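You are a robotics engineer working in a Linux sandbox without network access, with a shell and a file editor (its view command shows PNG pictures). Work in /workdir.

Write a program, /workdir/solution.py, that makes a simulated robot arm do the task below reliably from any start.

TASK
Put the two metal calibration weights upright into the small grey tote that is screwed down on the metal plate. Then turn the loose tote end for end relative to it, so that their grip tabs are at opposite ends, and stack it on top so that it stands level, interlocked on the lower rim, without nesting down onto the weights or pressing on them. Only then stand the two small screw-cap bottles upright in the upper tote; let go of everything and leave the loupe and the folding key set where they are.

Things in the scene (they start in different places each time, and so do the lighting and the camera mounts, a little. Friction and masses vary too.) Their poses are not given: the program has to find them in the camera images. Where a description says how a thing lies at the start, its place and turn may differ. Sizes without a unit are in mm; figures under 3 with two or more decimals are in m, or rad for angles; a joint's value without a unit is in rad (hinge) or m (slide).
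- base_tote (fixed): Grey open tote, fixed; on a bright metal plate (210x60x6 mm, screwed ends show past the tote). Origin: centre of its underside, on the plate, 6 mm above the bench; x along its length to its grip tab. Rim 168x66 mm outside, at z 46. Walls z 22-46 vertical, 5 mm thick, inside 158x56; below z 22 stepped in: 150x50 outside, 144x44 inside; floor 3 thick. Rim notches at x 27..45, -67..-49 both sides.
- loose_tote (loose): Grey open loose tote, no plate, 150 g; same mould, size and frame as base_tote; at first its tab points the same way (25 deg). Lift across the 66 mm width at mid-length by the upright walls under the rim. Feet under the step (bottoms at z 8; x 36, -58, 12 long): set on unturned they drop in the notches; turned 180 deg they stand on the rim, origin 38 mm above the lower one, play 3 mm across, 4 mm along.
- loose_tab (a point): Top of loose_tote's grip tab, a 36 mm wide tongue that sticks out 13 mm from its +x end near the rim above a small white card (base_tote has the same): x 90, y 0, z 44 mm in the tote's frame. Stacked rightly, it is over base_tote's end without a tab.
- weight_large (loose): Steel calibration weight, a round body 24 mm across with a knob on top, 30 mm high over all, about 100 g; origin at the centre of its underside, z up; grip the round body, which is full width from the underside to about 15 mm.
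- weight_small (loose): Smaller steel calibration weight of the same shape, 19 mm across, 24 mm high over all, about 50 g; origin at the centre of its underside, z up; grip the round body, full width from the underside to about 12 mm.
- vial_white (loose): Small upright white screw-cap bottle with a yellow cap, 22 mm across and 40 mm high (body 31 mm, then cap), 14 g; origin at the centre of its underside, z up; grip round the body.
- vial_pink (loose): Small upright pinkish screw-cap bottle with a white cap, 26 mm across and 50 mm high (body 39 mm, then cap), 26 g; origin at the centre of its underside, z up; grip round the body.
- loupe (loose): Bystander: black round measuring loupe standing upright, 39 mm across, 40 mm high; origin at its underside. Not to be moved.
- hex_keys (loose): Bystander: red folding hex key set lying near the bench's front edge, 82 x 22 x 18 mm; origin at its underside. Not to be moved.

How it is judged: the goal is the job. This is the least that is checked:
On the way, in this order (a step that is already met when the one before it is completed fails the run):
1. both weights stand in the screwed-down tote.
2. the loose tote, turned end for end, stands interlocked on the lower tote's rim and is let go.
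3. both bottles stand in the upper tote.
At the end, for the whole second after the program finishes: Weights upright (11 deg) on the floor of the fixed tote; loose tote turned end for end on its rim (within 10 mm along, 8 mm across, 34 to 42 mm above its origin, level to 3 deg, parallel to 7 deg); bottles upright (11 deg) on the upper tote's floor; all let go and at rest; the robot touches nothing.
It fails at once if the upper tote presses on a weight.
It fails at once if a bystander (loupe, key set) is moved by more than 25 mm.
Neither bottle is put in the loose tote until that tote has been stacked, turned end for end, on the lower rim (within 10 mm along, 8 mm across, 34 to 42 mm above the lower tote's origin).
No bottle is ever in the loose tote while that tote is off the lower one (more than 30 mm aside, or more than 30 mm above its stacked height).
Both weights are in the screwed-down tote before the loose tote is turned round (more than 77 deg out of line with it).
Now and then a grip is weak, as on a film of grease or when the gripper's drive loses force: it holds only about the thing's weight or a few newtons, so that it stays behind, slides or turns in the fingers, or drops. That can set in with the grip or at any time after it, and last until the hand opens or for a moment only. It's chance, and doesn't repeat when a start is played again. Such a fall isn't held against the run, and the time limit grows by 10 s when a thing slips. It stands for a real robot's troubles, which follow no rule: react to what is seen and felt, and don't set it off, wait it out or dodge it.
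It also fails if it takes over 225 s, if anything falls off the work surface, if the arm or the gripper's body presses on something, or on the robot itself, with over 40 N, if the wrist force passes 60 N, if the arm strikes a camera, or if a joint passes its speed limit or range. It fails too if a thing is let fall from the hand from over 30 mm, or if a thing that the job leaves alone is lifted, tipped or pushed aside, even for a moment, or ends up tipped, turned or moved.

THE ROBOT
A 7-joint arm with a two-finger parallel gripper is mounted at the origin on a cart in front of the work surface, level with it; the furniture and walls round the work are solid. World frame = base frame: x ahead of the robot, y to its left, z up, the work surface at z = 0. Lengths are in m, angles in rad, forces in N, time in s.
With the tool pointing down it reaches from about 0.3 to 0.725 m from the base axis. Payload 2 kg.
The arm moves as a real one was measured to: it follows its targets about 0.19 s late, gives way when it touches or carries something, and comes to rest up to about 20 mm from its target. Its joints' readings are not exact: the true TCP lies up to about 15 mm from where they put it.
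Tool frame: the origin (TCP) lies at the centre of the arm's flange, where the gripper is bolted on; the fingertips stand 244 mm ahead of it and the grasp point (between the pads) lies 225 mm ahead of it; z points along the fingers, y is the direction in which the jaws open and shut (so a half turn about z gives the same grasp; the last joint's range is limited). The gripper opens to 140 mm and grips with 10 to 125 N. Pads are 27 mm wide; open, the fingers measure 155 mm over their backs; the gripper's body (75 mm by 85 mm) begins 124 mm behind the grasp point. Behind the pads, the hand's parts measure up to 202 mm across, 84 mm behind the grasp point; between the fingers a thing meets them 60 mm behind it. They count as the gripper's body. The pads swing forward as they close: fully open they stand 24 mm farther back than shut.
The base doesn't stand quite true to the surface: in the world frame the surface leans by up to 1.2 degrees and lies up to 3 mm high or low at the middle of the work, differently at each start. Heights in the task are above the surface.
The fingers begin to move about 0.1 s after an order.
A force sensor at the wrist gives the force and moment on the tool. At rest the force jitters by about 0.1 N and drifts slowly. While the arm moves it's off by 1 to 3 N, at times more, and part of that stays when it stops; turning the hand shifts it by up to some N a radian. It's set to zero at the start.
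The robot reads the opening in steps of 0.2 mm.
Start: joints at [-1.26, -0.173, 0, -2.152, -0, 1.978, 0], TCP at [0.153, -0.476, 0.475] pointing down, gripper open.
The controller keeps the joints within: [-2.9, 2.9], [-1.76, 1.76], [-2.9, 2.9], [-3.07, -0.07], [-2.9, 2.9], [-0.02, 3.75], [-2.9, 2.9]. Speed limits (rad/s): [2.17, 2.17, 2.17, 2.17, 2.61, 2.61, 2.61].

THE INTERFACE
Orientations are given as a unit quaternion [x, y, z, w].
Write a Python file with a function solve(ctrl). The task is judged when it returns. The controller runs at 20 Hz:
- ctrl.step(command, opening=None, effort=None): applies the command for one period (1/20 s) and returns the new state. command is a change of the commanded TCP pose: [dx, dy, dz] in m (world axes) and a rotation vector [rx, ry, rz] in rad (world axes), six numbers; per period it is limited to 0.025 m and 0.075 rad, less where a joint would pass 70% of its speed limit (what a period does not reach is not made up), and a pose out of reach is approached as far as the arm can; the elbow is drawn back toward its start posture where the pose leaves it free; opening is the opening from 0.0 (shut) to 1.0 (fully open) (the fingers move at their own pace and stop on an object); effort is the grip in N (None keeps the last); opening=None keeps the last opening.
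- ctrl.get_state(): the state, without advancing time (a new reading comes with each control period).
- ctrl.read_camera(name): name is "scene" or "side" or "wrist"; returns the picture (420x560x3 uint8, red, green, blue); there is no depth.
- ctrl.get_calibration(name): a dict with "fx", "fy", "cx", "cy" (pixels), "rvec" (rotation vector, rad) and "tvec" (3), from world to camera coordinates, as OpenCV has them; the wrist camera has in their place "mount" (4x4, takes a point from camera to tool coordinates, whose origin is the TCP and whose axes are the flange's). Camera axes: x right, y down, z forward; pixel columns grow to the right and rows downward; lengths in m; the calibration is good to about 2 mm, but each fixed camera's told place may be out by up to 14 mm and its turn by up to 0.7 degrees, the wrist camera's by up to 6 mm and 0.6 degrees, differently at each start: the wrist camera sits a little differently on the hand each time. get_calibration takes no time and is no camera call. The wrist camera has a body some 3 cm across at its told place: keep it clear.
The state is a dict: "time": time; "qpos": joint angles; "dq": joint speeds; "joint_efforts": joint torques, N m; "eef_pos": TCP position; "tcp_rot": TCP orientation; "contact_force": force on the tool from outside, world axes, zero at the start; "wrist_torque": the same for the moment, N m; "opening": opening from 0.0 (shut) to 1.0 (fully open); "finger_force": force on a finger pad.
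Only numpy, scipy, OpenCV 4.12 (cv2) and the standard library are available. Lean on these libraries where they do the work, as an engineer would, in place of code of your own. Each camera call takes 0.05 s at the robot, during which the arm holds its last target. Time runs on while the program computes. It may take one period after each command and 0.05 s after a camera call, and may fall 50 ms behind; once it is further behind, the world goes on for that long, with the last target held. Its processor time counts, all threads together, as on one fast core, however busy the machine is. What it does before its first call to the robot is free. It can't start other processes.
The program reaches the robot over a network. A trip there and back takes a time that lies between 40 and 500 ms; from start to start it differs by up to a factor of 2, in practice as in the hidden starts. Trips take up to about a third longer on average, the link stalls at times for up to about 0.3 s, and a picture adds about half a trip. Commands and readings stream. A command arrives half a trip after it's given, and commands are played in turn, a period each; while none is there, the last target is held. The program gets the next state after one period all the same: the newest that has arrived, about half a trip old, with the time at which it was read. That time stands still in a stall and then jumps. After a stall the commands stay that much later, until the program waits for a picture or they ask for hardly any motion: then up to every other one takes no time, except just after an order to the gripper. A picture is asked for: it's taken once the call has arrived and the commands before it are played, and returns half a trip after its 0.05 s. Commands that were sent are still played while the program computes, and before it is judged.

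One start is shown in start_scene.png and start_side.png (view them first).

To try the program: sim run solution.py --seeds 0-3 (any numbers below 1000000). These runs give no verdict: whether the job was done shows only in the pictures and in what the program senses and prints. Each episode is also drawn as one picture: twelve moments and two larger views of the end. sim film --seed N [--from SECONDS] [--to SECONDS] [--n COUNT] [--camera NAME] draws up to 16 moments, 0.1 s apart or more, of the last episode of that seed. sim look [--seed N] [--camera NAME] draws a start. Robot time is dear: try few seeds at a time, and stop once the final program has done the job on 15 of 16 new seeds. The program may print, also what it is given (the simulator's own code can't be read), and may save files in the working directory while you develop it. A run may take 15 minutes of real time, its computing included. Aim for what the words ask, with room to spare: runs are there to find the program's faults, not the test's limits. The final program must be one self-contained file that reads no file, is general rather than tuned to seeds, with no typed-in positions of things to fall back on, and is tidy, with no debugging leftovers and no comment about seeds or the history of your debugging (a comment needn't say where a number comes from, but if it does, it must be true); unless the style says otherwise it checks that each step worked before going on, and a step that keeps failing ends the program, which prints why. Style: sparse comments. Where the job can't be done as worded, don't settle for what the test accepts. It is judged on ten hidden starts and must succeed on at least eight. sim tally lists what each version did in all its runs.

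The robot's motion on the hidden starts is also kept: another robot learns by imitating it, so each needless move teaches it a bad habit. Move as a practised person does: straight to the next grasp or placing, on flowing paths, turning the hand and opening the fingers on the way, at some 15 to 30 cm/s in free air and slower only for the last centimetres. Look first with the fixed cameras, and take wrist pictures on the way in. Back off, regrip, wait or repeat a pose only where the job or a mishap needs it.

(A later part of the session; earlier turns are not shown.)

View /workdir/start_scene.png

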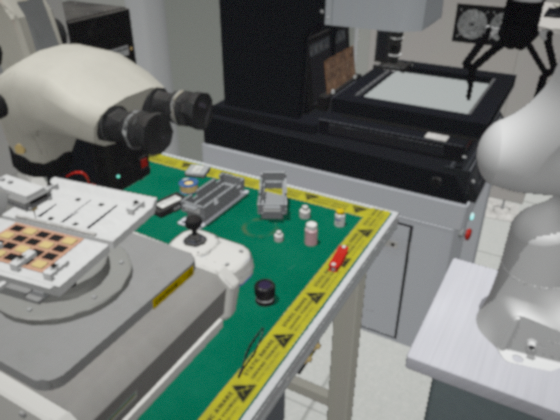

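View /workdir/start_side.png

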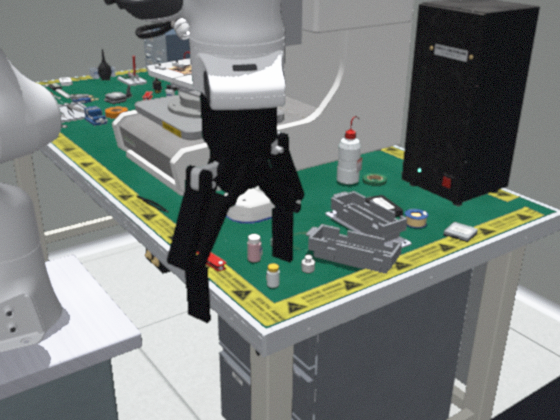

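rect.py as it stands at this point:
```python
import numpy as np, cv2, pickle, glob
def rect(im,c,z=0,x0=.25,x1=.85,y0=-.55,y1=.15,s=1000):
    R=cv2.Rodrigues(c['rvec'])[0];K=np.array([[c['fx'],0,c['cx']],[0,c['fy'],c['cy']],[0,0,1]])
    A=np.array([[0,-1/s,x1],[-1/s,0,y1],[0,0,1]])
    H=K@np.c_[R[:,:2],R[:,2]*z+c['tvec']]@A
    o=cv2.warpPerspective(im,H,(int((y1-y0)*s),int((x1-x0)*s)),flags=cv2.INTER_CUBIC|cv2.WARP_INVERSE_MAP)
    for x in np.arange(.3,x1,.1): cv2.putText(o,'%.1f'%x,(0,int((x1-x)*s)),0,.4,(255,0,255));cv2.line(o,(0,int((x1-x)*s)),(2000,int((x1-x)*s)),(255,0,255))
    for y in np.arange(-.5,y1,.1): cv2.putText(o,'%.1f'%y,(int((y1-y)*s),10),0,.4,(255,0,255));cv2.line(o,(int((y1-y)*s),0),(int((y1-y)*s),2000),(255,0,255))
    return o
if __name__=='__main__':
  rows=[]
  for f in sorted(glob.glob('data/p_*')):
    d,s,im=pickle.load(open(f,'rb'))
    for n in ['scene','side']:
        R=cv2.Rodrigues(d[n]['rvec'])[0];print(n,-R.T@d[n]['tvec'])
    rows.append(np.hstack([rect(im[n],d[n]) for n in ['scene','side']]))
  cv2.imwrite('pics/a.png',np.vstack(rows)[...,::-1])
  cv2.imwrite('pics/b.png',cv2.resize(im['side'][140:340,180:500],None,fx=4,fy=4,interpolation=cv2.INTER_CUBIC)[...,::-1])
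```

```bash
cd /workdir; cat > p1_geom.py <<'E'
"""Weights into the fixed tote, the loose tote turned and stacked on it, bottles into the upper tote."""
import cv2
import numpy as np
from scipy.optimize import linear_sum_assignment

cv2.setNumThreads(1)
MM = 1e-3
UP = np.array([0., 0., 1.])


class GiveUp(Exception):
    pass


# ---------------------------------------------------------------- geometry

def rot(v):
    return cv2.Rodrigues(np.asarray(v, float))[0]


def rotvec(R):
    w = .5 * np.array([R[2, 1] - R[1, 2], R[0, 2] - R[2, 0], R[1, 0] - R[0, 1]])
    s = np.linalg.norm(w)
    return w * np.arctan2(s, .5 * (np.trace(R) - 1)) / s if s > 1e-9 else w


def frame(p=(0, 0, 0), R=None):
    T = np.eye(4)
    T[:3, 3] = p
    if R is not None:
        T[:3, :3] = R
    return T


def twist(v):
    return frame(v[:3], rot(v[3:]))


def untwist(T):
    return np.r_[T[:3, 3], rotvec(T[:3, :3])]


def inv(T):
    return frame(-T[:3, :3].T @ T[:3, 3], T[:3, :3].T)


def apply(T, p):
    return np.asarray(p) @ T[:3, :3].T + T[:3, 3]


def wrap(a):
    return (a + np.pi) % (2 * np.pi) - np.pi


def heading(T):
    return np.arctan2(T[1, 0], T[0, 0])


def lean(T):
    return np.arccos(np.clip(T[2, 2], -1, 1))


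def down(yaw):
    return rot(UP * yaw) @ np.diag([1., -1., -1.])


LINKS = [frame((a, 0, 0), rot((k * np.pi / 2, 0, 0))) @ frame((0, 0, d)) for a, k, d in
         [(0, 0, .333), (0, -1, 0), (0, 1, .316), (.0825, 1, 0), (-.0825, -1, .384), (0, 1, 0), (.088, 1, 0)]]
FLANGE = frame((0, 0, .107))
TIP = frame((0, 0, .244))


def joint_frames(q):
    T, out = np.eye(4), np.empty((7, 4, 4))
    for i, (c, s) in enumerate(zip(np.cos(q), np.sin(q))):
        out[i] = T = T @ LINKS[i] @ np.array([[c, -s, 0, 0], [s, c, 0, 0], [0, 0, 1, 0], [0, 0, 0, 1]])
    return out


def tcp(q):
    return joint_frames(q)[-1] @ FLANGE


def jacobian(F, p):
    return np.r_[np.cross(F[:, :3, 2], p - F[:, :3, 3]).T, F[:, :3, 2].T]


def setback(width):
    """How far the fingertips stand behind their shut position at this opening."""
    return .1 * (.9988 - np.sqrt(1 - (width / .2 - .049) ** 2))


# ---------------------------------------------------------------- shapes

class Tote:
    height = .046

    def __init__(self, plate):
        boxes = [(-75, 75, -25, 25, 0, 3), (84, 97, -18, 18, 41, 44)]
        lines = [((97, -18, 44), (97, 18, 44))]
        for s in (-1, 1):
            boxes += [(-75, 75, 22 * s, 25 * s, 0, 22), (72 * s, 75 * s, -25, 25, 0, 22),
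                      (-84, 84, 22 * s, 33 * s, 22, 24), (72 * s, 84 * s, -33, 33, 22, 24),
                      (-84, 84, 28 * s, 33 * s, 22, 34), (79 * s, 84 * s, -33, 33, 22, 46)]
            boxes += [(x - 6, x + 6, 25 * s, 33 * s, 8, 22) for x in (36, -58)]
            for a, b in ((-84, -67), (-49, 27), (45, 84)):
                boxes.append((a, b, 28 * s, 33 * s, 22, 46))
                lines += [((a, 33 * s, 46), (b, 33 * s, 46)), ((max(a, -79), 28 * s, 46), (min(b, 79), 28 * s, 46))]
            lines += [((x, 28 * s, 46), (x, 33 * s, 46)) for x in (-67, -49, 27, 45)]
            lines += [((84, 18 * s, 44), (97, 18 * s, 44))]
            lines += [((x * s, -y, z), (x * s, y, z)) for x, y, z in
                      ((84, 33, 46), (79, 28, 46), (84, 33, 22), (75, 25, 0), (72, 22, 3))]
            lines += [((-x, y * s, z), (x, y * s, z)) for x, y, z in ((84, 33, 22), (75, 25, 0), (72, 22, 3))]
            lines += [((x, 33 * s, 22), (x, 33 * s, 46)) for x in (-84, 84)]
            if plate:
                lines += [((105 * s, -30, 0), (105 * s, 30, 0)), ((-105, 30 * s, 0), (105, 30 * s, 0))]
        outline = [(-75, 75, -25, 25, 0, 22), (-84, 84, -33, 33, 22, 46), boxes[1]]
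        if plate:
            boxes.append((-105, 105, -30, 30, -6, 0))
            outline.append(boxes[-1])
        self.parts = [np.array([(x, y, z) for x in b[:2] for y in b[2:4] for z in b[4:]]) * MM for b in outline]
        boxes = np.sort(np.array(boxes, float).reshape(-1, 3, 2)) * MM
        self.lo, self.hi = boxes[..., 0] + .1 * MM, boxes[..., 1] - .1 * MM
        points, tangents = [], []
        for a, b in np.array(lines, float):
            length = np.linalg.norm(b - a)
            n = max(int(length / (3 if abs(b - a)[1] else 6)), 1)
            points += [a + (b - a) * (i + .5) / n for i in range(n)]
            tangents += [(b - a) / length] * n
        self.points, self.tangents = np.array(points) * MM, np.array(tangents)

    def edges(self, eye):
        p = self.points[:, None]
        a, b = (self.lo - p) / (eye - p + 1e-9), (self.hi - p) / (eye - p + 1e-9)
        seen = ~(np.maximum(np.minimum(a, b).max(2), 0) < np.maximum(a, b).min(2)).any(1)
        return self.points[seen], self.tangents[seen]


class Round:
    """A body with a cap or knob: two upright cylinders, each (radius, bottom, top)."""

    def __init__(self, body, top, mass, colours):
        self.cylinders = np.array([body, top]) * MM
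        self.radius, self.height = body[0] * MM, top[2] * MM
        self.mass, self.colours = mass, colours
        a = np.arange(32) * np.pi / 16
        self.ring = np.c_[np.cos(a), np.sin(a), 0 * a]
        self.parts = [np.r_[self.ring * r + UP * z0, self.ring * r + UP * z1] for r, z0, z1 in self.cylinders]

    def edges(self, eye):
        rings = [self.parts[0], self.parts[1][32:]]
        points, tangents = np.concatenate(rings), np.tile(np.cross(UP, self.ring), (3, 1))
        d = np.hypot(*eye[:2])
        for r, z0, z1 in self.cylinders:
            if d > 2 * r:
                for a in np.arctan2(eye[1], eye[0]) + np.array([-1, 1]) * np.arccos(r / d):
                    side = [(r * np.cos(a), r * np.sin(a), z) for z in np.arange(z0 + .002, z1 - .001, .005)]
                    points, tangents = np.r_[points, side], np.r_[tangents, [UP] * len(side)]
        ray = (eye - points) / np.linalg.norm(eye - points, axis=1)[:, None]
        q = points[:, None] + ray[:, None] * np.arange(1, 50, 1.5)[:, None] * MM
        seen = np.ones(len(points), bool)
        for r, z0, z1 in self.cylinders:
            seen &= ~((np.hypot(q[..., 0], q[..., 1]) < r - .05 * MM) & (q[..., 2] > z0) & (q[..., 2] < z1)).any(1)
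        return points[seen], tangents[seen]


SHAPES = {'base tote': Tote(True), 'loose tote': Tote(False),
          'large weight': Round((12, 0, 17), (7, 20, 30), .1, ('pale', 'pale')),
          'small weight': Round((9.5, 0, 13.5), (5.5, 16, 24), .05, ('pale', 'pale')),
          'white bottle': Round((11, 0, 29), (9, 31, 40), .014, ('pale', 'yellow')),
          'pink bottle': Round((13, 0, 37), (11, 39, 50), .026, ('pink', 'pale'))}
TOTES, ITEMS = list(SHAPES)[:2], list(SHAPES)[2:]
BASE, LOOSE = TOTES
E
cat > p2_vis.py <<'E'


# ---------------------------------------------------------------- pictures

def ramp(v, lo, hi):
    return np.clip((v - lo) / (hi - lo), 0, 1)


def disc(r):
    return cv2.getStructuringElement(cv2.MORPH_ELLIPSE, (2 * r + 1, 2 * r + 1))


def sample(img, uv):
    uv = np.asarray(uv, np.float32)
    return cv2.remap(img, uv[None] if uv.ndim == 2 else uv, None, cv2.INTER_LINEAR)


class View:
    """A picture with its colour classes; q and width are the arm's joints and opening for a wrist picture."""

    def __init__(self, image, cal, q=None, width=None):
        self.q, self.width = q, width
        self.K = np.array([[cal['fx'], 0, cal['cx']], [0, cal['fy'], cal['cy']], [0, 0, 1]])
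        self.rgb = cv2.GaussianBlur(image.astype(np.float32), (0, 0), .7)
        r, g, b = cv2.split(self.rgb)
        top = np.maximum(np.maximum(r, g), b) + 1
        self.green = ramp((g - r) / top, .14, .3)
        self.yellow = ramp((np.minimum(r, g) - b) / top, .18, .34) * (1 - self.green)
        self.red = ramp((r - np.maximum(g, b)) / top, .45, .6)
        self.orange = self.yellow * ramp((r - g) / top, .11, .18)
        self.solid = (1 - self.green) * (1 - self.yellow) * (1 - self.red)
        self.pink = self.solid * ramp((r - g) / top, .1, .18) * ramp(top, 50, 70)
        self.pale = self.solid * ramp(top, 65, 95)
        self.dark = top < 34
        self.hand = np.zeros(top.shape, np.uint8)
        if q is None:
            self.pose = inv(frame(cal['tvec'], rot(cal['rvec'])))
        else:
            labels = cv2.connectedComponents(cv2.morphologyEx(self.dark.astype(np.uint8), cv2.MORPH_OPEN, disc(4)))[1]
            self.hand = cv2.dilate(np.isin(labels, labels[-1][labels[-1] > 0]).astype(np.uint8), disc(3))
        self.clear = 1 - self.hand.astype(np.float32)
        self.clear[:2] = self.clear[-2:] = self.clear[:, :2] = self.clear[:, -2:] = 0
        self.usable = cv2.dilate(np.maximum(self.solid, self.orange), disc(2)) * self.clear

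    def project(self, T, points):
        p = apply(T, points) @ self.K.T
        return p[..., :2] / np.maximum(p[..., 2:], 1e-3)

    def silhouette(self, T, parts, origin=(0, 0), size=None):
        """Labels 1, 2, ... of the convex parts, the nearer drawn over the farther."""
        out = np.zeros(size or self.dark.shape, np.uint8)
        for i in np.argsort([-np.linalg.norm(apply(T, p.mean(0))) for p in parts]):
            uv = np.clip(self.project(T, parts[i]) - origin, -4000, 4000)
            cv2.fillConvexPoly(out, cv2.convexHull(np.round(uv * 8).astype(np.int32)), int(i) + 1, shift=3)
        return out

    def plan(self, img, T, grid):
        """img resampled on a grid in the z = 0 plane of T."""
        return cv2.warpPerspective(img, self.K @ T[:3, [0, 1, 3]] @ grid.to_world, grid.size,
                                   flags=cv2.INTER_LINEAR | cv2.WARP_INVERSE_MAP)


class Grid:
    def __init__(self, centre, half, step):
        n = int(half / step)
        self.step, self.size = step, (2 * n + 1, 2 * n + 1)
        self.to_world = np.array([[step, 0, centre[0] - n * step], [0, step, centre[1] - n * step], [0, 0, 1]])
        self.xy = np.stack(np.meshgrid(np.arange(2 * n + 1), np.arange(2 * n + 1)), -1) * step + self.to_world[:2, 2]

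    def cell(self, xy):
        return (xy - self.to_world[:2, 2]) / self.step

    def peaks(self, score, count, apart, least):
        score, out = score.copy(), []
        while len(out) < count and score.max() > least:
            i = np.unravel_index(score.argmax(), score.shape)
            out.append(i)
            cv2.circle(score, (int(i[1]), int(i[0])), int(apart / self.step), -9., -1)
        return out


NOISE = np.random.default_rng(0).standard_normal((400, 6))


def fit_edges(view, shape, T, prior, hidden=None):
    """Fit a shape's edges near the camera-frame pose T. Returns its twist from T, covariance and share of edges found."""
    usable = view.usable if hidden is None else view.usable * (hidden == 0)
    clear = view.clear if hidden is None else view.clear * (hidden == 0)
    info, xi, cov = np.linalg.inv(prior), np.zeros(6), prior
    points, tangents = shape.edges(inv(T)[:3, 3])
    for stage in range(4):
        Tx = T @ twist(xi)
        uv = view.project(Tx, points)
        along = view.project(Tx, points + tangents * MM) - uv
        normal = along[:, ::-1] * (1, -1) / (np.linalg.norm(along, axis=1)[:, None] + 1e-9)
        J = np.stack([((view.project(Tx @ twist(e), points) - uv) * normal).sum(1) for e in np.eye(6) * 1e-5], 1) * 1e5
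        open_ = sample(clear, uv)[0] > .9
        if open_.sum() < 12:
            return np.zeros(6), prior, 0.
        uv, normal, J = uv[open_], normal[open_], J[open_]
        reach = int(np.clip(3 * np.sqrt(((J @ prior) * J).sum(1).max()), 3, 24)) + 2 if stage == 0 else 4
        offsets = np.arange(-reach, reach + .1, .5)
        line = uv[:, None] + normal[:, None] * offsets[:, None]
        rgb = sample(view.rgb, line)
        step = np.zeros(line.shape[:2])
        step[:, 1:-1] = np.linalg.norm(rgb[:, 2:] - rgb[:, :-2], axis=2)
        crest = np.zeros(step.shape, bool)
        crest[:, 2:-2] = (step[:, 2:-2] >= step[:, 1:-3]) & (step[:, 2:-2] > step[:, 3:-1])
        strength = crest * ramp(step / (rgb.mean(2) + 40), .025, .14) * sample(usable, line)
        rows = np.arange(len(uv))
        if stage == 0:
            mean, spread = np.zeros(6), prior
            for blur in (2., 1.5, 1., .7, .7):
                shift = np.arange(-12, 13)
                padded = np.pad(strength, ((0, 0), (12, 12)))
                table = np.max([padded[:, 12 + k:12 + k + len(offsets)] * np.exp(-(k * .5 / blur) ** 2 / 2)
                                for k in shift[abs(shift) <= 5 * blur]], 0)
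                tries = mean + NOISE @ np.linalg.cholesky(spread).T * 1.3
                index = np.clip(np.round((tries @ J.T + reach) * 2).astype(int), 0, len(offsets) - 1)
                score = table[rows, index].mean(1) - .003 * ((tries @ info) * tries).sum(1)
                best = tries[np.argsort(-score)[:16]]
                mean, spread = best.mean(0), np.cov(best.T) + .05 * spread
            xi = mean
            points, tangents = shape.edges(inv(T @ twist(xi))[:3, 3])
            continue
        k = np.clip((strength * np.exp(-(offsets / (2.2 - .4 * stage)) ** 2 / 2)).argmax(1), 1, len(offsets) - 2)
        a, b, c = step[rows, k - 1], step[rows, k], step[rows, k + 1]
        error = offsets[k] + .5 * np.clip(.5 * (a - c) / np.minimum(a - 2 * b + c, -1e-6), -.5, .5)
        delta = np.zeros(6)
        for _ in range(4):
            w = strength[rows, k] / (1 + ((error - J @ delta) / .7) ** 2) ** 2
            cov = np.linalg.inv((J.T * w) @ J + info)
            delta = cov @ (J.T @ (w * error) - info @ xi)
        xi = xi + delta
    view.found = uv + normal * error[:, None], w, points[open_], error - J @ delta, normal
    return xi, cov, w.sum() / max(len(w), .3 * len(points))


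def match_round(view, shape, T, reach, hidden=None):
    """Slide a round thing's coloured silhouette up to reach pixels. Returns the moved pose and its score."""
    uv = view.project(T, np.concatenate(shape.parts))
    if not (abs(uv - (280, 210)) < 400).all():
        return T, -1.
    margin = max(int(.003 * view.K[0, 0] / T[2, 3]), 2)
    corner = np.floor(uv.min(0)).astype(int) - margin - 2
    size = np.ceil(uv.max(0)).astype(int) + margin + 3 - corner
    labels = view.silhouette(T, shape.parts, corner, tuple(size[::-1]))
    inside = (labels > 0).astype(np.uint8)
    ring = cv2.dilate(inside, disc(margin + 1)) - cv2.dilate(inside, disc(1))
    shift = np.array([[1., 0, reach - corner[0]], [0, 1., reach - corner[1]]])
    crop = lambda img: cv2.warpAffine(img, shift, tuple(size + 2 * reach))
    clear = crop(view.clear if hidden is None else view.clear * (hidden == 0))
    total = lambda img, mask: cv2.matchTemplate(img * clear, mask.astype(np.float32), cv2.TM_CCORR)
    pale, pink, yellow = crop(view.pale), crop(view.pink), crop(view.yellow)
    classes = {'pale': pale * (1 - .7 * pink), 'pink': np.maximum(pink, .6 * pale),
               'yellow': np.maximum(.6 * yellow, crop(view.orange))}
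    score = sum(total(classes[c], labels == i + 1) for i, c in enumerate(shape.colours))
    score = score / np.maximum(total(clear, inside), .5 * inside.sum())
    score -= (total(np.maximum(pale, pink), ring) + .1 * ring.sum()) / (total(clear, ring) + .2 * ring.sum())
    v, u = np.unravel_index(score.argmax(), score.shape)
    return frame(np.array([u - reach, v - reach, 0]) * T[2, 3] / view.K[0, 0]) @ T, float(score[v, u])


def finger_corners(view, T):
    """The fingertips' inner corners: (tool point, pixel) pairs. T takes tool to camera coordinates."""
    grey, out = view.rgb.max(2), []
    for side in (-1, 1):
        corner = np.array([-.0135, side * view.width / 2, .244 - setback(view.width)])
        guess = view.project(T, corner)
        u, v = np.round(guess).astype(int)
        near = cv2.morphologyEx(view.dark[v - 25:v + 45, u - 30:u + 30].astype(np.uint8), cv2.MORPH_OPEN, disc(2))
        labels = cv2.connectedComponents(near)[1]
        rows, cols = np.nonzero(np.isin(labels, labels[-1][labels[-1] > 0]))
        if len(rows) < 100 or rows.min() == 0:
            continue
        tip = np.argmin(rows - .8 * side * cols)
        rough = np.array([u - 30 + cols[tip], v - 25 + rows[tip]], float)
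        lines = []
        for direction, spots in (((0, side * MM, 0), np.arange(4, 11)), ((MM, 0, 0), np.arange(5, 36, 2))):
            along = view.project(T, corner + direction) - guess
            along /= np.linalg.norm(along)
            normal = np.array([along[1], -along[0]]) * (side if direction[0] else -side)
            offsets = np.arange(-5, 5.1, .25)
            profile = sample(grey, rough + spots[:, None, None] * along + offsets[:, None] * normal)
            slope = np.diff(profile)
            peak = slope.argmax(1)
            window = np.maximum(slope, 0) * (abs(np.arange(slope.shape[1]) - peak[:, None]) <= 6)
            good = (window.sum(1) > 15) & (profile[:, 0] < 45)
            if good.mean() > .5:
                lines.append((normal, normal @ rough + np.median((window @ (offsets[:-1] + .125))[good] / window.sum(1)[good])))
        if len(lines) == 2:
            out.append((corner, np.linalg.solve([n for n, _ in lines], [d for _, d in lines])))
    return out


# ---------------------------------------------------------------- the scene

class Scene:
    """Kalman filter over joint offsets, camera mount, bench plane and the things' places on the bench."""
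    WANDER = np.diag(np.r_[[.3 * MM] * 3, [.002] * 3] ** 2)

    def __init__(self, mount, centre):
        self.mount, self.centre = mount, centre
        self.slot = {name: slice(16 + 3 * i, 19 + 3 * i) for i, name in enumerate(SHAPES)}
        self.x = np.zeros(34)
        self.P = np.diag(np.r_[[.006] * 7, [.003] * 3, [.006] * 3, .002, .012, .012, [1.] * 18] ** 2)
        self.floor = {}

    def hand(self, q):
        return tcp(q + self.x[:7]) @ TIP

    def lens(self, x=None):
        return self.mount @ twist((self.x if x is None else x)[7:13])

    def camera(self, view, x=None):
        """World to camera."""
        x = self.x if x is None else x
        return inv(view.pose if view.q is None else tcp(view.q + x[:7]) @ self.lens(x))

    def bench(self, place=(0, 0, 0), height=0., x=None):
        z, a, b = (self.x if x is None else x)[13:16]
        tilted = frame((*self.centre, z), rot((b, -a, 0)))
        return tilted @ frame((*(place[:2] - self.centre), height), rot(UP * place[2]))

    def pose(self, name, x=None):
        x = self.x if x is None else x
        return self.bench(x[self.slot[name]], self.floor[name], x)

    def put(self, name, place, sigma, floor=0.):
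        s = self.slot[name]
        self.x[s], self.floor[name] = place, .006 if name == BASE else floor
        self.P[s] = self.P[:, s] = 0
        self.P[s, s] = np.diag(np.array([sigma, sigma, sigma / .1]) ** 2)

    def place_of(self, T):
        T = inv(self.bench()) @ T
        return np.r_[T[:2, 3], heading(T)]

    def slopes(self, f, used):
        H = np.zeros((len(f(self.x)), len(self.x)))
        for i in used:
            H[:, i] = f(self.x + 1e-5 * np.eye(len(self.x))[i]) * 1e5
        return H

    def see_fingers(self, view):
        for corner, pixel in finger_corners(view, inv(self.lens())):
            now = view.project(inv(self.lens()), corner)
            H = self.slopes(lambda x: view.project(inv(self.lens(x)), corner) - now, range(7, 13))
            S = H @ self.P @ H.T + np.eye(2) * .5 ** 2
            if (pixel - now) @ np.linalg.solve(S, pixel - now) < 16:
                G = self.P @ H.T @ np.linalg.inv(S)
                self.x, self.P = self.x + G @ (pixel - now), self.P - G @ S @ G.T

    def see(self, view, name, hidden=None, least=.3, update=True):
        """Refine the estimate from one thing's edges; returns the share of its edges found."""
        T = self.camera(view) @ self.pose(name)
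        H = self.slopes(lambda x: untwist(inv(T) @ self.camera(view, x) @ self.pose(name, x)),
                        np.r_[:16, self.slot[name]])
        S = H @ self.P @ H.T + self.WANDER * (1 if name in TOTES else 9)
        xi, cov, share = fit_edges(view, SHAPES[name], T, S, hidden)
        if update and share > least:
            G = self.P @ H.T @ np.linalg.inv(S)
            self.x, self.P = self.x + G @ xi, self.P - G @ (S - cov) @ G.T
        return share

    def cover(self, view, names, grow=2):
        out, C = np.zeros(view.dark.shape, np.uint8), self.camera(view)
        for name in names:
            out |= view.silhouette(C @ self.pose(name), SHAPES[name].parts)
        return cv2.dilate(out, disc(grow))

    def drop_to(self, view, T, floor, height):
        """Bench place of a thing seen at the camera-frame pose T, along the ray through its middle."""
        C = inv(self.camera(view) @ self.bench(height=floor + height / 2))
        eye, p = C[:3, 3], apply(C @ T, UP * height / 2)
        return np.r_[(eye + (p - eye) * eye[2] / (eye[2] - p[2]))[:2], 0]

    def bench_mask(self, view):
        mat = cv2.morphologyEx((np.maximum(view.green, view.yellow) > .6).astype(np.uint8), cv2.MORPH_OPEN, disc(2))
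        out = np.zeros_like(mat)
        if mat.any():
            cv2.fillConvexPoly(out, cv2.convexHull(cv2.findNonZero(mat)), 1)
        return out

    def tote_guesses(self, view, count):
        grid, T = Grid(self.centre, .36, .004), self.camera(view) @ self.bench(height=.036)
        inside = self.bench_mask(view).astype(np.float32)
        known = view.clear * inside
        grey = view.plan(view.solid * known + .45 * (1 - known), T, grid) + .45 * (1 - view.plan(inside * 0 + 1, T, grid))
        kernel, scores = Grid((0, 0), .11, .004).xy, []
        yaws = np.arange(30) * np.pi / 30
        for yaw in yaws:
            local = abs(kernel @ rot(UP * yaw)[:2, :2])
            out = np.maximum(local[..., 0] - .086, local[..., 1] - .034)
            a, b = ramp(-out, -.002, .002), (out > .004) & (out < .016)
            scores.append(cv2.filter2D(grey, -1, (a / a.sum() - b / b.sum()).astype(np.float32)))
        scores = np.array(scores)
        return [np.r_[grid.xy[i], yaws[scores[:, i[0], i[1]].argmax()]] for i in grid.peaks(scores.max(0), count, .055, .3)]

    def find_totes(self, view, names):
        """Find the named totes anywhere in a wrist picture; returns those found."""
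        C, tried = self.camera(view), []
        prior = np.diag(np.array([.005, .004, .008 if len(names) == 2 else .002, .015, .015, .04]) ** 2)
        ends = np.array([(s * x, y, 0) for s in (-1, 1) for x in (90, 96, 102) for y in range(-27, 28, 6)]) * MM
        tab = np.array([(x, y, 44) for x in (88, 91, 94) for y in range(-15, 16, 5)]) * MM
        for guess in self.tote_guesses(view, 4):
            for flip in (0, np.pi):
                T = C @ self.bench(guess + UP * flip, .003)
                xi, _, share = fit_edges(view, SHAPES[LOOSE], T, prior)
                T = T @ twist(xi)
                bare = view.clear * (cv2.dilate(view.silhouette(T, SHAPES[LOOSE].parts), disc(1)) == 0)
                level = lambda img, p, m: (sample(img * m, view.project(T, p)).sum() + .5) / (sample(m, view.project(T, p)).sum() + 1)
                plate = level(view.pale, ends, bare)
                tongue = level(view.solid, tab, view.clear) - level(view.solid, tab * (-1, 1, 1), view.clear)
                tried.append((share + .15 * tongue, plate, inv(C) @ T))
        found = []
        for name in names:
            others = [self.pose(n)[:2, 3] for n in self.floor if n in TOTES and n != name]
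            fits = [(s + .3 * (plate - .5) * (1 if name == BASE else -1), T) for s, plate, T in tried
                    if all(np.linalg.norm(T[:2, 3] - o) > .05 for o in others) and (name != BASE or plate > .55)]
            if fits:
                self.put(name, self.place_of(max(fits, key=lambda f: f[0])[1]), .004)
                if self.see(view, name) > .3:
                    found.append(name)
                else:
                    del self.floor[name]
        return found

    def find_items(self, view, names, helpers=()):
        """Find the named things standing anywhere on the bench in a wrist picture; returns those found."""
        grid, C = Grid(self.centre, .33, .002), self.camera(view)
        hidden = self.cover(view, [n for n in self.floor if n not in names])
        thing = np.maximum(np.maximum(view.pale, view.pink), view.orange)
        thing = np.maximum(thing, view.yellow * (cv2.blur(view.yellow, (61, 61)) < .16)) * view.clear * (hidden == 0)
        thing = view.plan(thing, C @ self.bench(height=.02), grid)
        r = np.linalg.norm(Grid((0, 0), .026, .002).xy, axis=2)
        a, b = r < .0095, (r > .017) & (r < .024)
        score = cv2.filter2D(thing, -1, (a / a.sum() - b / b.sum()).astype(np.float32))
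        score *= view.plan(self.bench_mask(view), C @ self.bench(), grid) * (np.linalg.norm(grid.xy, axis=2) < .76)
        spots = grid.peaks(score, 7, .025, .3)
        scores, places = np.zeros((len(names), len(spots))), {}
        prior = np.diag(np.array([.0012, .0012, .001, .01, .01, .01]) ** 2)
        for i, name in enumerate(names):
            shape = SHAPES[name]
            for j, spot in enumerate(spots):
                T, score = match_round(view, shape, C @ self.bench(np.r_[grid.xy[spot], 0]), 10, hidden)
                places[i, j] = self.drop_to(view, T, 0, shape.height)
                if score > .25:
                    scores[i, j] = score + .5 * fit_edges(view, shape, C @ self.bench(places[i, j]), prior, hidden)[2]
                    scores[i, j] += .4 * max([match_round(h, shape, self.camera(h) @ self.bench(places[i, j]), 12)[1]
                                              for h in helpers] + [0])
        self.scores = scores
        found = []
        for i, j in zip(*linear_sum_assignment(-scores)):
            if scores[i, j] > .6:
                self.put(names[i], places[i, j], .003)
                self.see(view, names[i], hidden)
                found.append(names[i])
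        return found
E
cat > tv.py <<'E'
import pickle,glob,time,sys
exec(open('p1_geom.py').read()+open('p2_vis.py').read())
np.set_printoptions(precision=2,suppress=True,linewidth=220)
def draw(im,sc,v,names,f=1):
    im=cv2.resize(im,None,fx=f,fy=f,interpolation=cv2.INTER_CUBIC)
    for n,c in zip(SHAPES,[(255,0,0),(0,255,255),(255,0,0),(0,0,255),(255,128,0),(255,0,255)]):
        if n not in names: continue
        T=sc.camera(v)@sc.pose(n)
        for u in v.project(T,SHAPES[n].edges(inv(T)[:3,3])[0]): cv2.circle(im,tuple(np.round((u+.5)*f-.5).astype(int).clip(-999,9999)),f//2,c,-1)
    return im
def mk(cal,p): return View(p[1],cal[p[0]],*((p[3]['qpos'],p[3]['opening']*.14) if p[0]=='wrist' else ()))
def start(f):
    cal,log,pics=pickle.load(open(f,'rb'))
    t=time.process_time();H=[mk(cal,p) for p in pics[:2]];v=mk(cal,pics[2]);sc=Scene(cal['wrist']['mount'],np.array([.52,-.1]))
    sc.see_fingers(v);t1=time.process_time();a=sc.find_totes(v,TOTES);t2=time.process_time();b=sc.find_items(v,ITEMS,H)
    print(f,len(a),len(b),'t',np.diff([t,t1,t2,time.process_time()]),'mount',sc.x[7:13]*1000,[round(sc.see(v,n,update=False),2) for n in a+b])
    return cal,pics,sc,v,a+b
if __name__=='__main__':
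  O=[]
  for f in sorted(glob.glob('data/e_*'))+sorted(glob.glob('data/s_*')):
    cal,pics,sc,v,names=start(f);print(sc.scores);O.append(draw(pics[2][1],sc,v,names,2)[:,200:1100])
  cv2.imwrite('pics/a.png',cv2.resize(np.vstack([np.hstack(O[i:i+4]) for i in range(0,16,4)]),None,fx=.55,fy=.55,interpolation=cv2.INTER_AREA)[...,::-1])
E
OMP_NUM_THREADS=1 OPENBLAS_NUM_THREADS=1 python3 tv.py
```

View /workdir/pics/a.png

```text
data/e_1799219471096.pkl 2 4 t [0.03 0.18 0.23] mount [-0.89 -3.24  2.57  2.48  0.18  3.91] [np.float64(0.55), np.float64(0.53), np.float64(0.39), np.float64(0.57), np.float64(0.57), np.float64(0.72)]
[[0.78 1.28 0.67 0.8  0.   0.53 0.55]
 [1.43 0.95 0.68 0.75 0.   0.53 0.55]
 [0.48 0.63 1.24 0.   0.   0.   0.  ]
 [0.48 0.75 0.   1.39 0.   0.   0.  ]]
data/e_1799219472910.pkl 1 4 t [0.03 0.19 0.24] mount [ 2.78 -2.59  3.85  1.41  4.41  1.31] [np.float64(0.59), np.float64(0.49), np.float64(0.57), np.float64(0.68), np.float64(0.67)]
[[1.45 0.82 0.86 0.76 0.81 0.59 0.  ]
 [0.85 1.35 0.88 0.84 0.72 0.68 0.  ]
 [0.   0.45 1.43 0.   0.   0.   0.  ]
 [0.91 0.43 0.   0.41 1.38 0.   1.4 ]]
data/e_1799219659633.pkl 2 4 t [0.02 0.19 0.23] mount [ 0.1  -0.05  4.55  3.2   1.94  1.75] [np.float64(0.59), np.float64(0.58), np.float64(0.45), np.float64(0.51), np.float64(0.55), np.float64(0.57)]
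[[1.35 0.7  0.77 0.86 0.63 0.54 0.45]
 [1.01 0.   1.37 0.72 0.72 0.55 0.47]
 [0.77 1.34 0.   0.   0.   0.   0.  ]
 [0.77 0.   0.49 1.39 0.   0.   0.  ]]
data/e_1799219661572.pkl 2 4 t [0.02 0.19 0.23] mount [-0.71 -3.54 -0.04  3.26 -1.26 -5.58] [np.float64(0.63), np.float64(0.56), np.float64(0.43), np.float64(0.5), np.float64(0.5), np.float64(0.71)]
[[1.38 0.88 0.83 0.69 0.61 0.52 0.5 ]
 [0.96 1.45 0.73 0.74 0.73 0.56 0.54]
 [0.62 0.   0.   1.16 0.   0.   0.  ]
 [0.87 0.51 1.38 0.   0.   0.   0.  ]]
data/s_1799219822311.pkl 2 4 t [0.02 0.18 0.23] mount [-0.06  1.15 -2.17 -4.2   2.01  7.62] [np.float64(0.65), np.float64(0.58), np.float64(0.43), np.float64(0.46), np.float64(0.58), np.float64(0.7)]
[[1.39 0.83 0.7  0.82 0.57 0.59 0.51]
 [0.97 1.4  0.   0.61 0.69 0.58 0.58]
 [0.64 0.   1.36 0.   0.   0.   0.  ]
 [0.88 0.46 0.   1.39 0.   0.   0.  ]]
data/s_1799219822318.pkl 2 4 t [0.02 0.18 0.23] mount [-1.36 -1.91  6.08 -0.65  0.36  4.42] [np.float64(0.65), np.float64(0.58), np.float64(0.43), np.float64(0.53), np.float64(0.63), np.float64(0.76)]
[[1.38 0.89 0.81 0.82 0.56 0.56 0.61]
 [1.02 1.45 0.67 0.88 0.61 0.61 0.63]
 [0.63 0.   0.   1.23 0.   0.   0.  ]
 [0.88 0.55 1.42 0.   0.   0.   0.  ]]
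data/s_1799219822441.pkl 2 4 t [0.02 0.19 0.23] mount [-0.99  4.03  0.55 -2.14 -1.21 -3.83] [np.float64(0.64), np.float64(0.64), np.float64(0.44), np.float64(0.44), np.float64(0.69), np.float64(0.65)]
[[0.85 1.35 0.   0.84 0.55 0.53 0.88]
 [0.64 0.98 0.   1.37 0.71 0.57 0.82]
 [0.   0.69 1.38 0.   0.   0.   0.  ]
 [1.45 0.81 0.   0.43 0.   0.   0.65]]
data/s_1799219822515.pkl 2 4 t [0.02 0.19 0.21] mount [ 1.9  -0.62  3.5   2.5  -0.45  5.46] [np.float64(0.48), np.float64(0.57), np.float64(0.55), np.float64(0.54), np.float64(0.58), np.float64(0.65)]
[[1.39 0.   0.87 0.   0.6  0.53 0.5 ]
 [1.08 0.   1.47 0.49 0.71 0.56 0.51]
 [0.68 1.28 0.   0.   0.   0.   0.  ]
 [0.75 0.   0.61 1.2  0.   0.   0.  ]]
data/s_1799219828073.pkl 2 4 t [0.02 0.18 0.22] mount [ 3.04 -2.91 -2.33  0.05  3.84  3.79] [np.float64(0.61), np.float64(0.57), np.float64(0.56), np.float64(0.45), np.float64(0.55), np.float64(0.66)]
[[1.53 0.78 0.8  0.77 0.59 0.57 0.63]
 [0.85 1.24 0.59 0.   0.64 0.6  0.75]
 [0.   0.   0.   1.37 0.   0.   0.  ]
 [1.14 0.65 1.38 0.   0.   0.   0.  ]]
data/s_1799219828769.pkl 2 4 t [0.02 0.19 0.23] mount [-1.96 -3.47 -1.56  4.   -0.48 -1.43] [np.float64(0.59), np.float64(0.66), np.float64(0.54), np.float64(0.63), np.float64(0.56), np.float64(0.69)]
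[[0.89 1.42 0.8  0.78 0.61 0.56 0.54]
 [1.5  0.96 0.85 0.61 0.69 0.58 0.53]
 [0.49 0.74 1.22 0.   0.   0.   0.  ]
 [0.46 0.76 0.   1.39 0.   0.   0.  ]]
data/s_1799219829070.pkl 2 4 t [0.02 0.19 0.23] mount [-0.94 -0.66  3.01 -1.51  1.84  0.43] [np.float64(0.58), np.float64(0.6), np.float64(0.51), np.float64(0.61), np.float64(0.48), np.float64(0.59)]
[[1.35 0.92 0.79 0.52 0.65 0.57 0.67]
 [0.99 0.64 1.39 0.66 0.75 0.66 0.74]
 [0.67 0.   0.48 0.   1.05 0.   0.  ]
 [0.8  1.37 0.   0.   0.   0.   0.  ]]
data/s_1799219829669.pkl 2 4 t [0.02 0.18 0.23] mount [ 1.38 -1.93  3.07  1.05  2.19 -6.07] [np.float64(0.63), np.float64(0.61), np.float64(0.41), np.float64(0.57), np.float64(0.55), np.float64(0.7)]
[[1.37 0.9  0.68 0.77 0.59 0.54 0.59]
 [0.96 1.5  0.65 0.72 0.69 0.56 0.67]
 [0.65 0.   1.32 0.   0.   0.   0.  ]
 [0.84 0.57 0.   1.41 0.   0.   0.  ]]
data/s_1799219833717.pkl 2 4 t [0.02 0.19 0.24] mount [ 0.44  0.66  5.98  0.85  3.17 -0.85] [np.float64(0.49), np.float64(0.61), np.float64(0.54), np.float64(0.5), np.float64(0.66), np.float64(0.73)]
[[0.85 1.28 0.7  0.76 0.55 0.53 0.42]
 [1.4  0.87 0.73 0.67 0.62 0.56 0.43]
 [0.72 0.67 1.26 0.   0.   0.   0.  ]
 [0.41 0.74 0.   1.39 0.   0.   0.  ]]
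data/s_1799219835027.pkl 2 4 t [0.02 0.18 0.23] mount [-0.72  0.64  4.02 -1.86 -0.27  0.84] [np.float64(0.48), np.float64(0.58), np.float64(0.61), np.float64(0.36), np.float64(0.59), np.float64(0.7)]
[[1.5  0.85 0.78 0.83 0.52 0.57 0.66]
 [0.98 1.35 0.78 0.62 0.65 0.58 0.65]
 [0.72 0.55 1.37 0.   0.   0.   0.  ]
 [0.77 0.45 0.   1.45 0.   0.   0.  ]]
data/s_1799219836114.pkl 1 4 t [0.02 0.18 0.22] mount [-1.58 -2.19  2.26  2.84  3.18  2.5 ] [np.float64(0.71), np.float64(0.43), np.float64(0.45), np.float64(0.59), np.float64(0.6)]
[[0.88 1.33 0.63 0.83 0.   0.61 0.71]
 [1.42 0.96 0.64 0.65 0.   0.71 0.81]
 [0.   0.   1.18 0.   0.   0.   0.  ]
 [0.42 0.78 0.   1.34 1.32 0.   0.44]]
data/s_1799219836918.pkl 2 4 t [0.02 0.18 0.22] mount [ 4.22 -0.82  2.21  2.15  3.01 -0.07] [np.float64(0.71), np.float64(0.59), np.float64(0.35), np.float64(0.41), np.float64(0.69), np.float64(0.69)]
[[1.32 0.78 0.66 0.83 0.54 0.47 0.54]
 [1.   1.31 0.7  0.73 0.65 0.5  0.61]
 [0.   0.   1.32 0.   0.   0.   0.  ]
 [0.87 0.41 0.   1.44 0.   0.   0.  ]]
```

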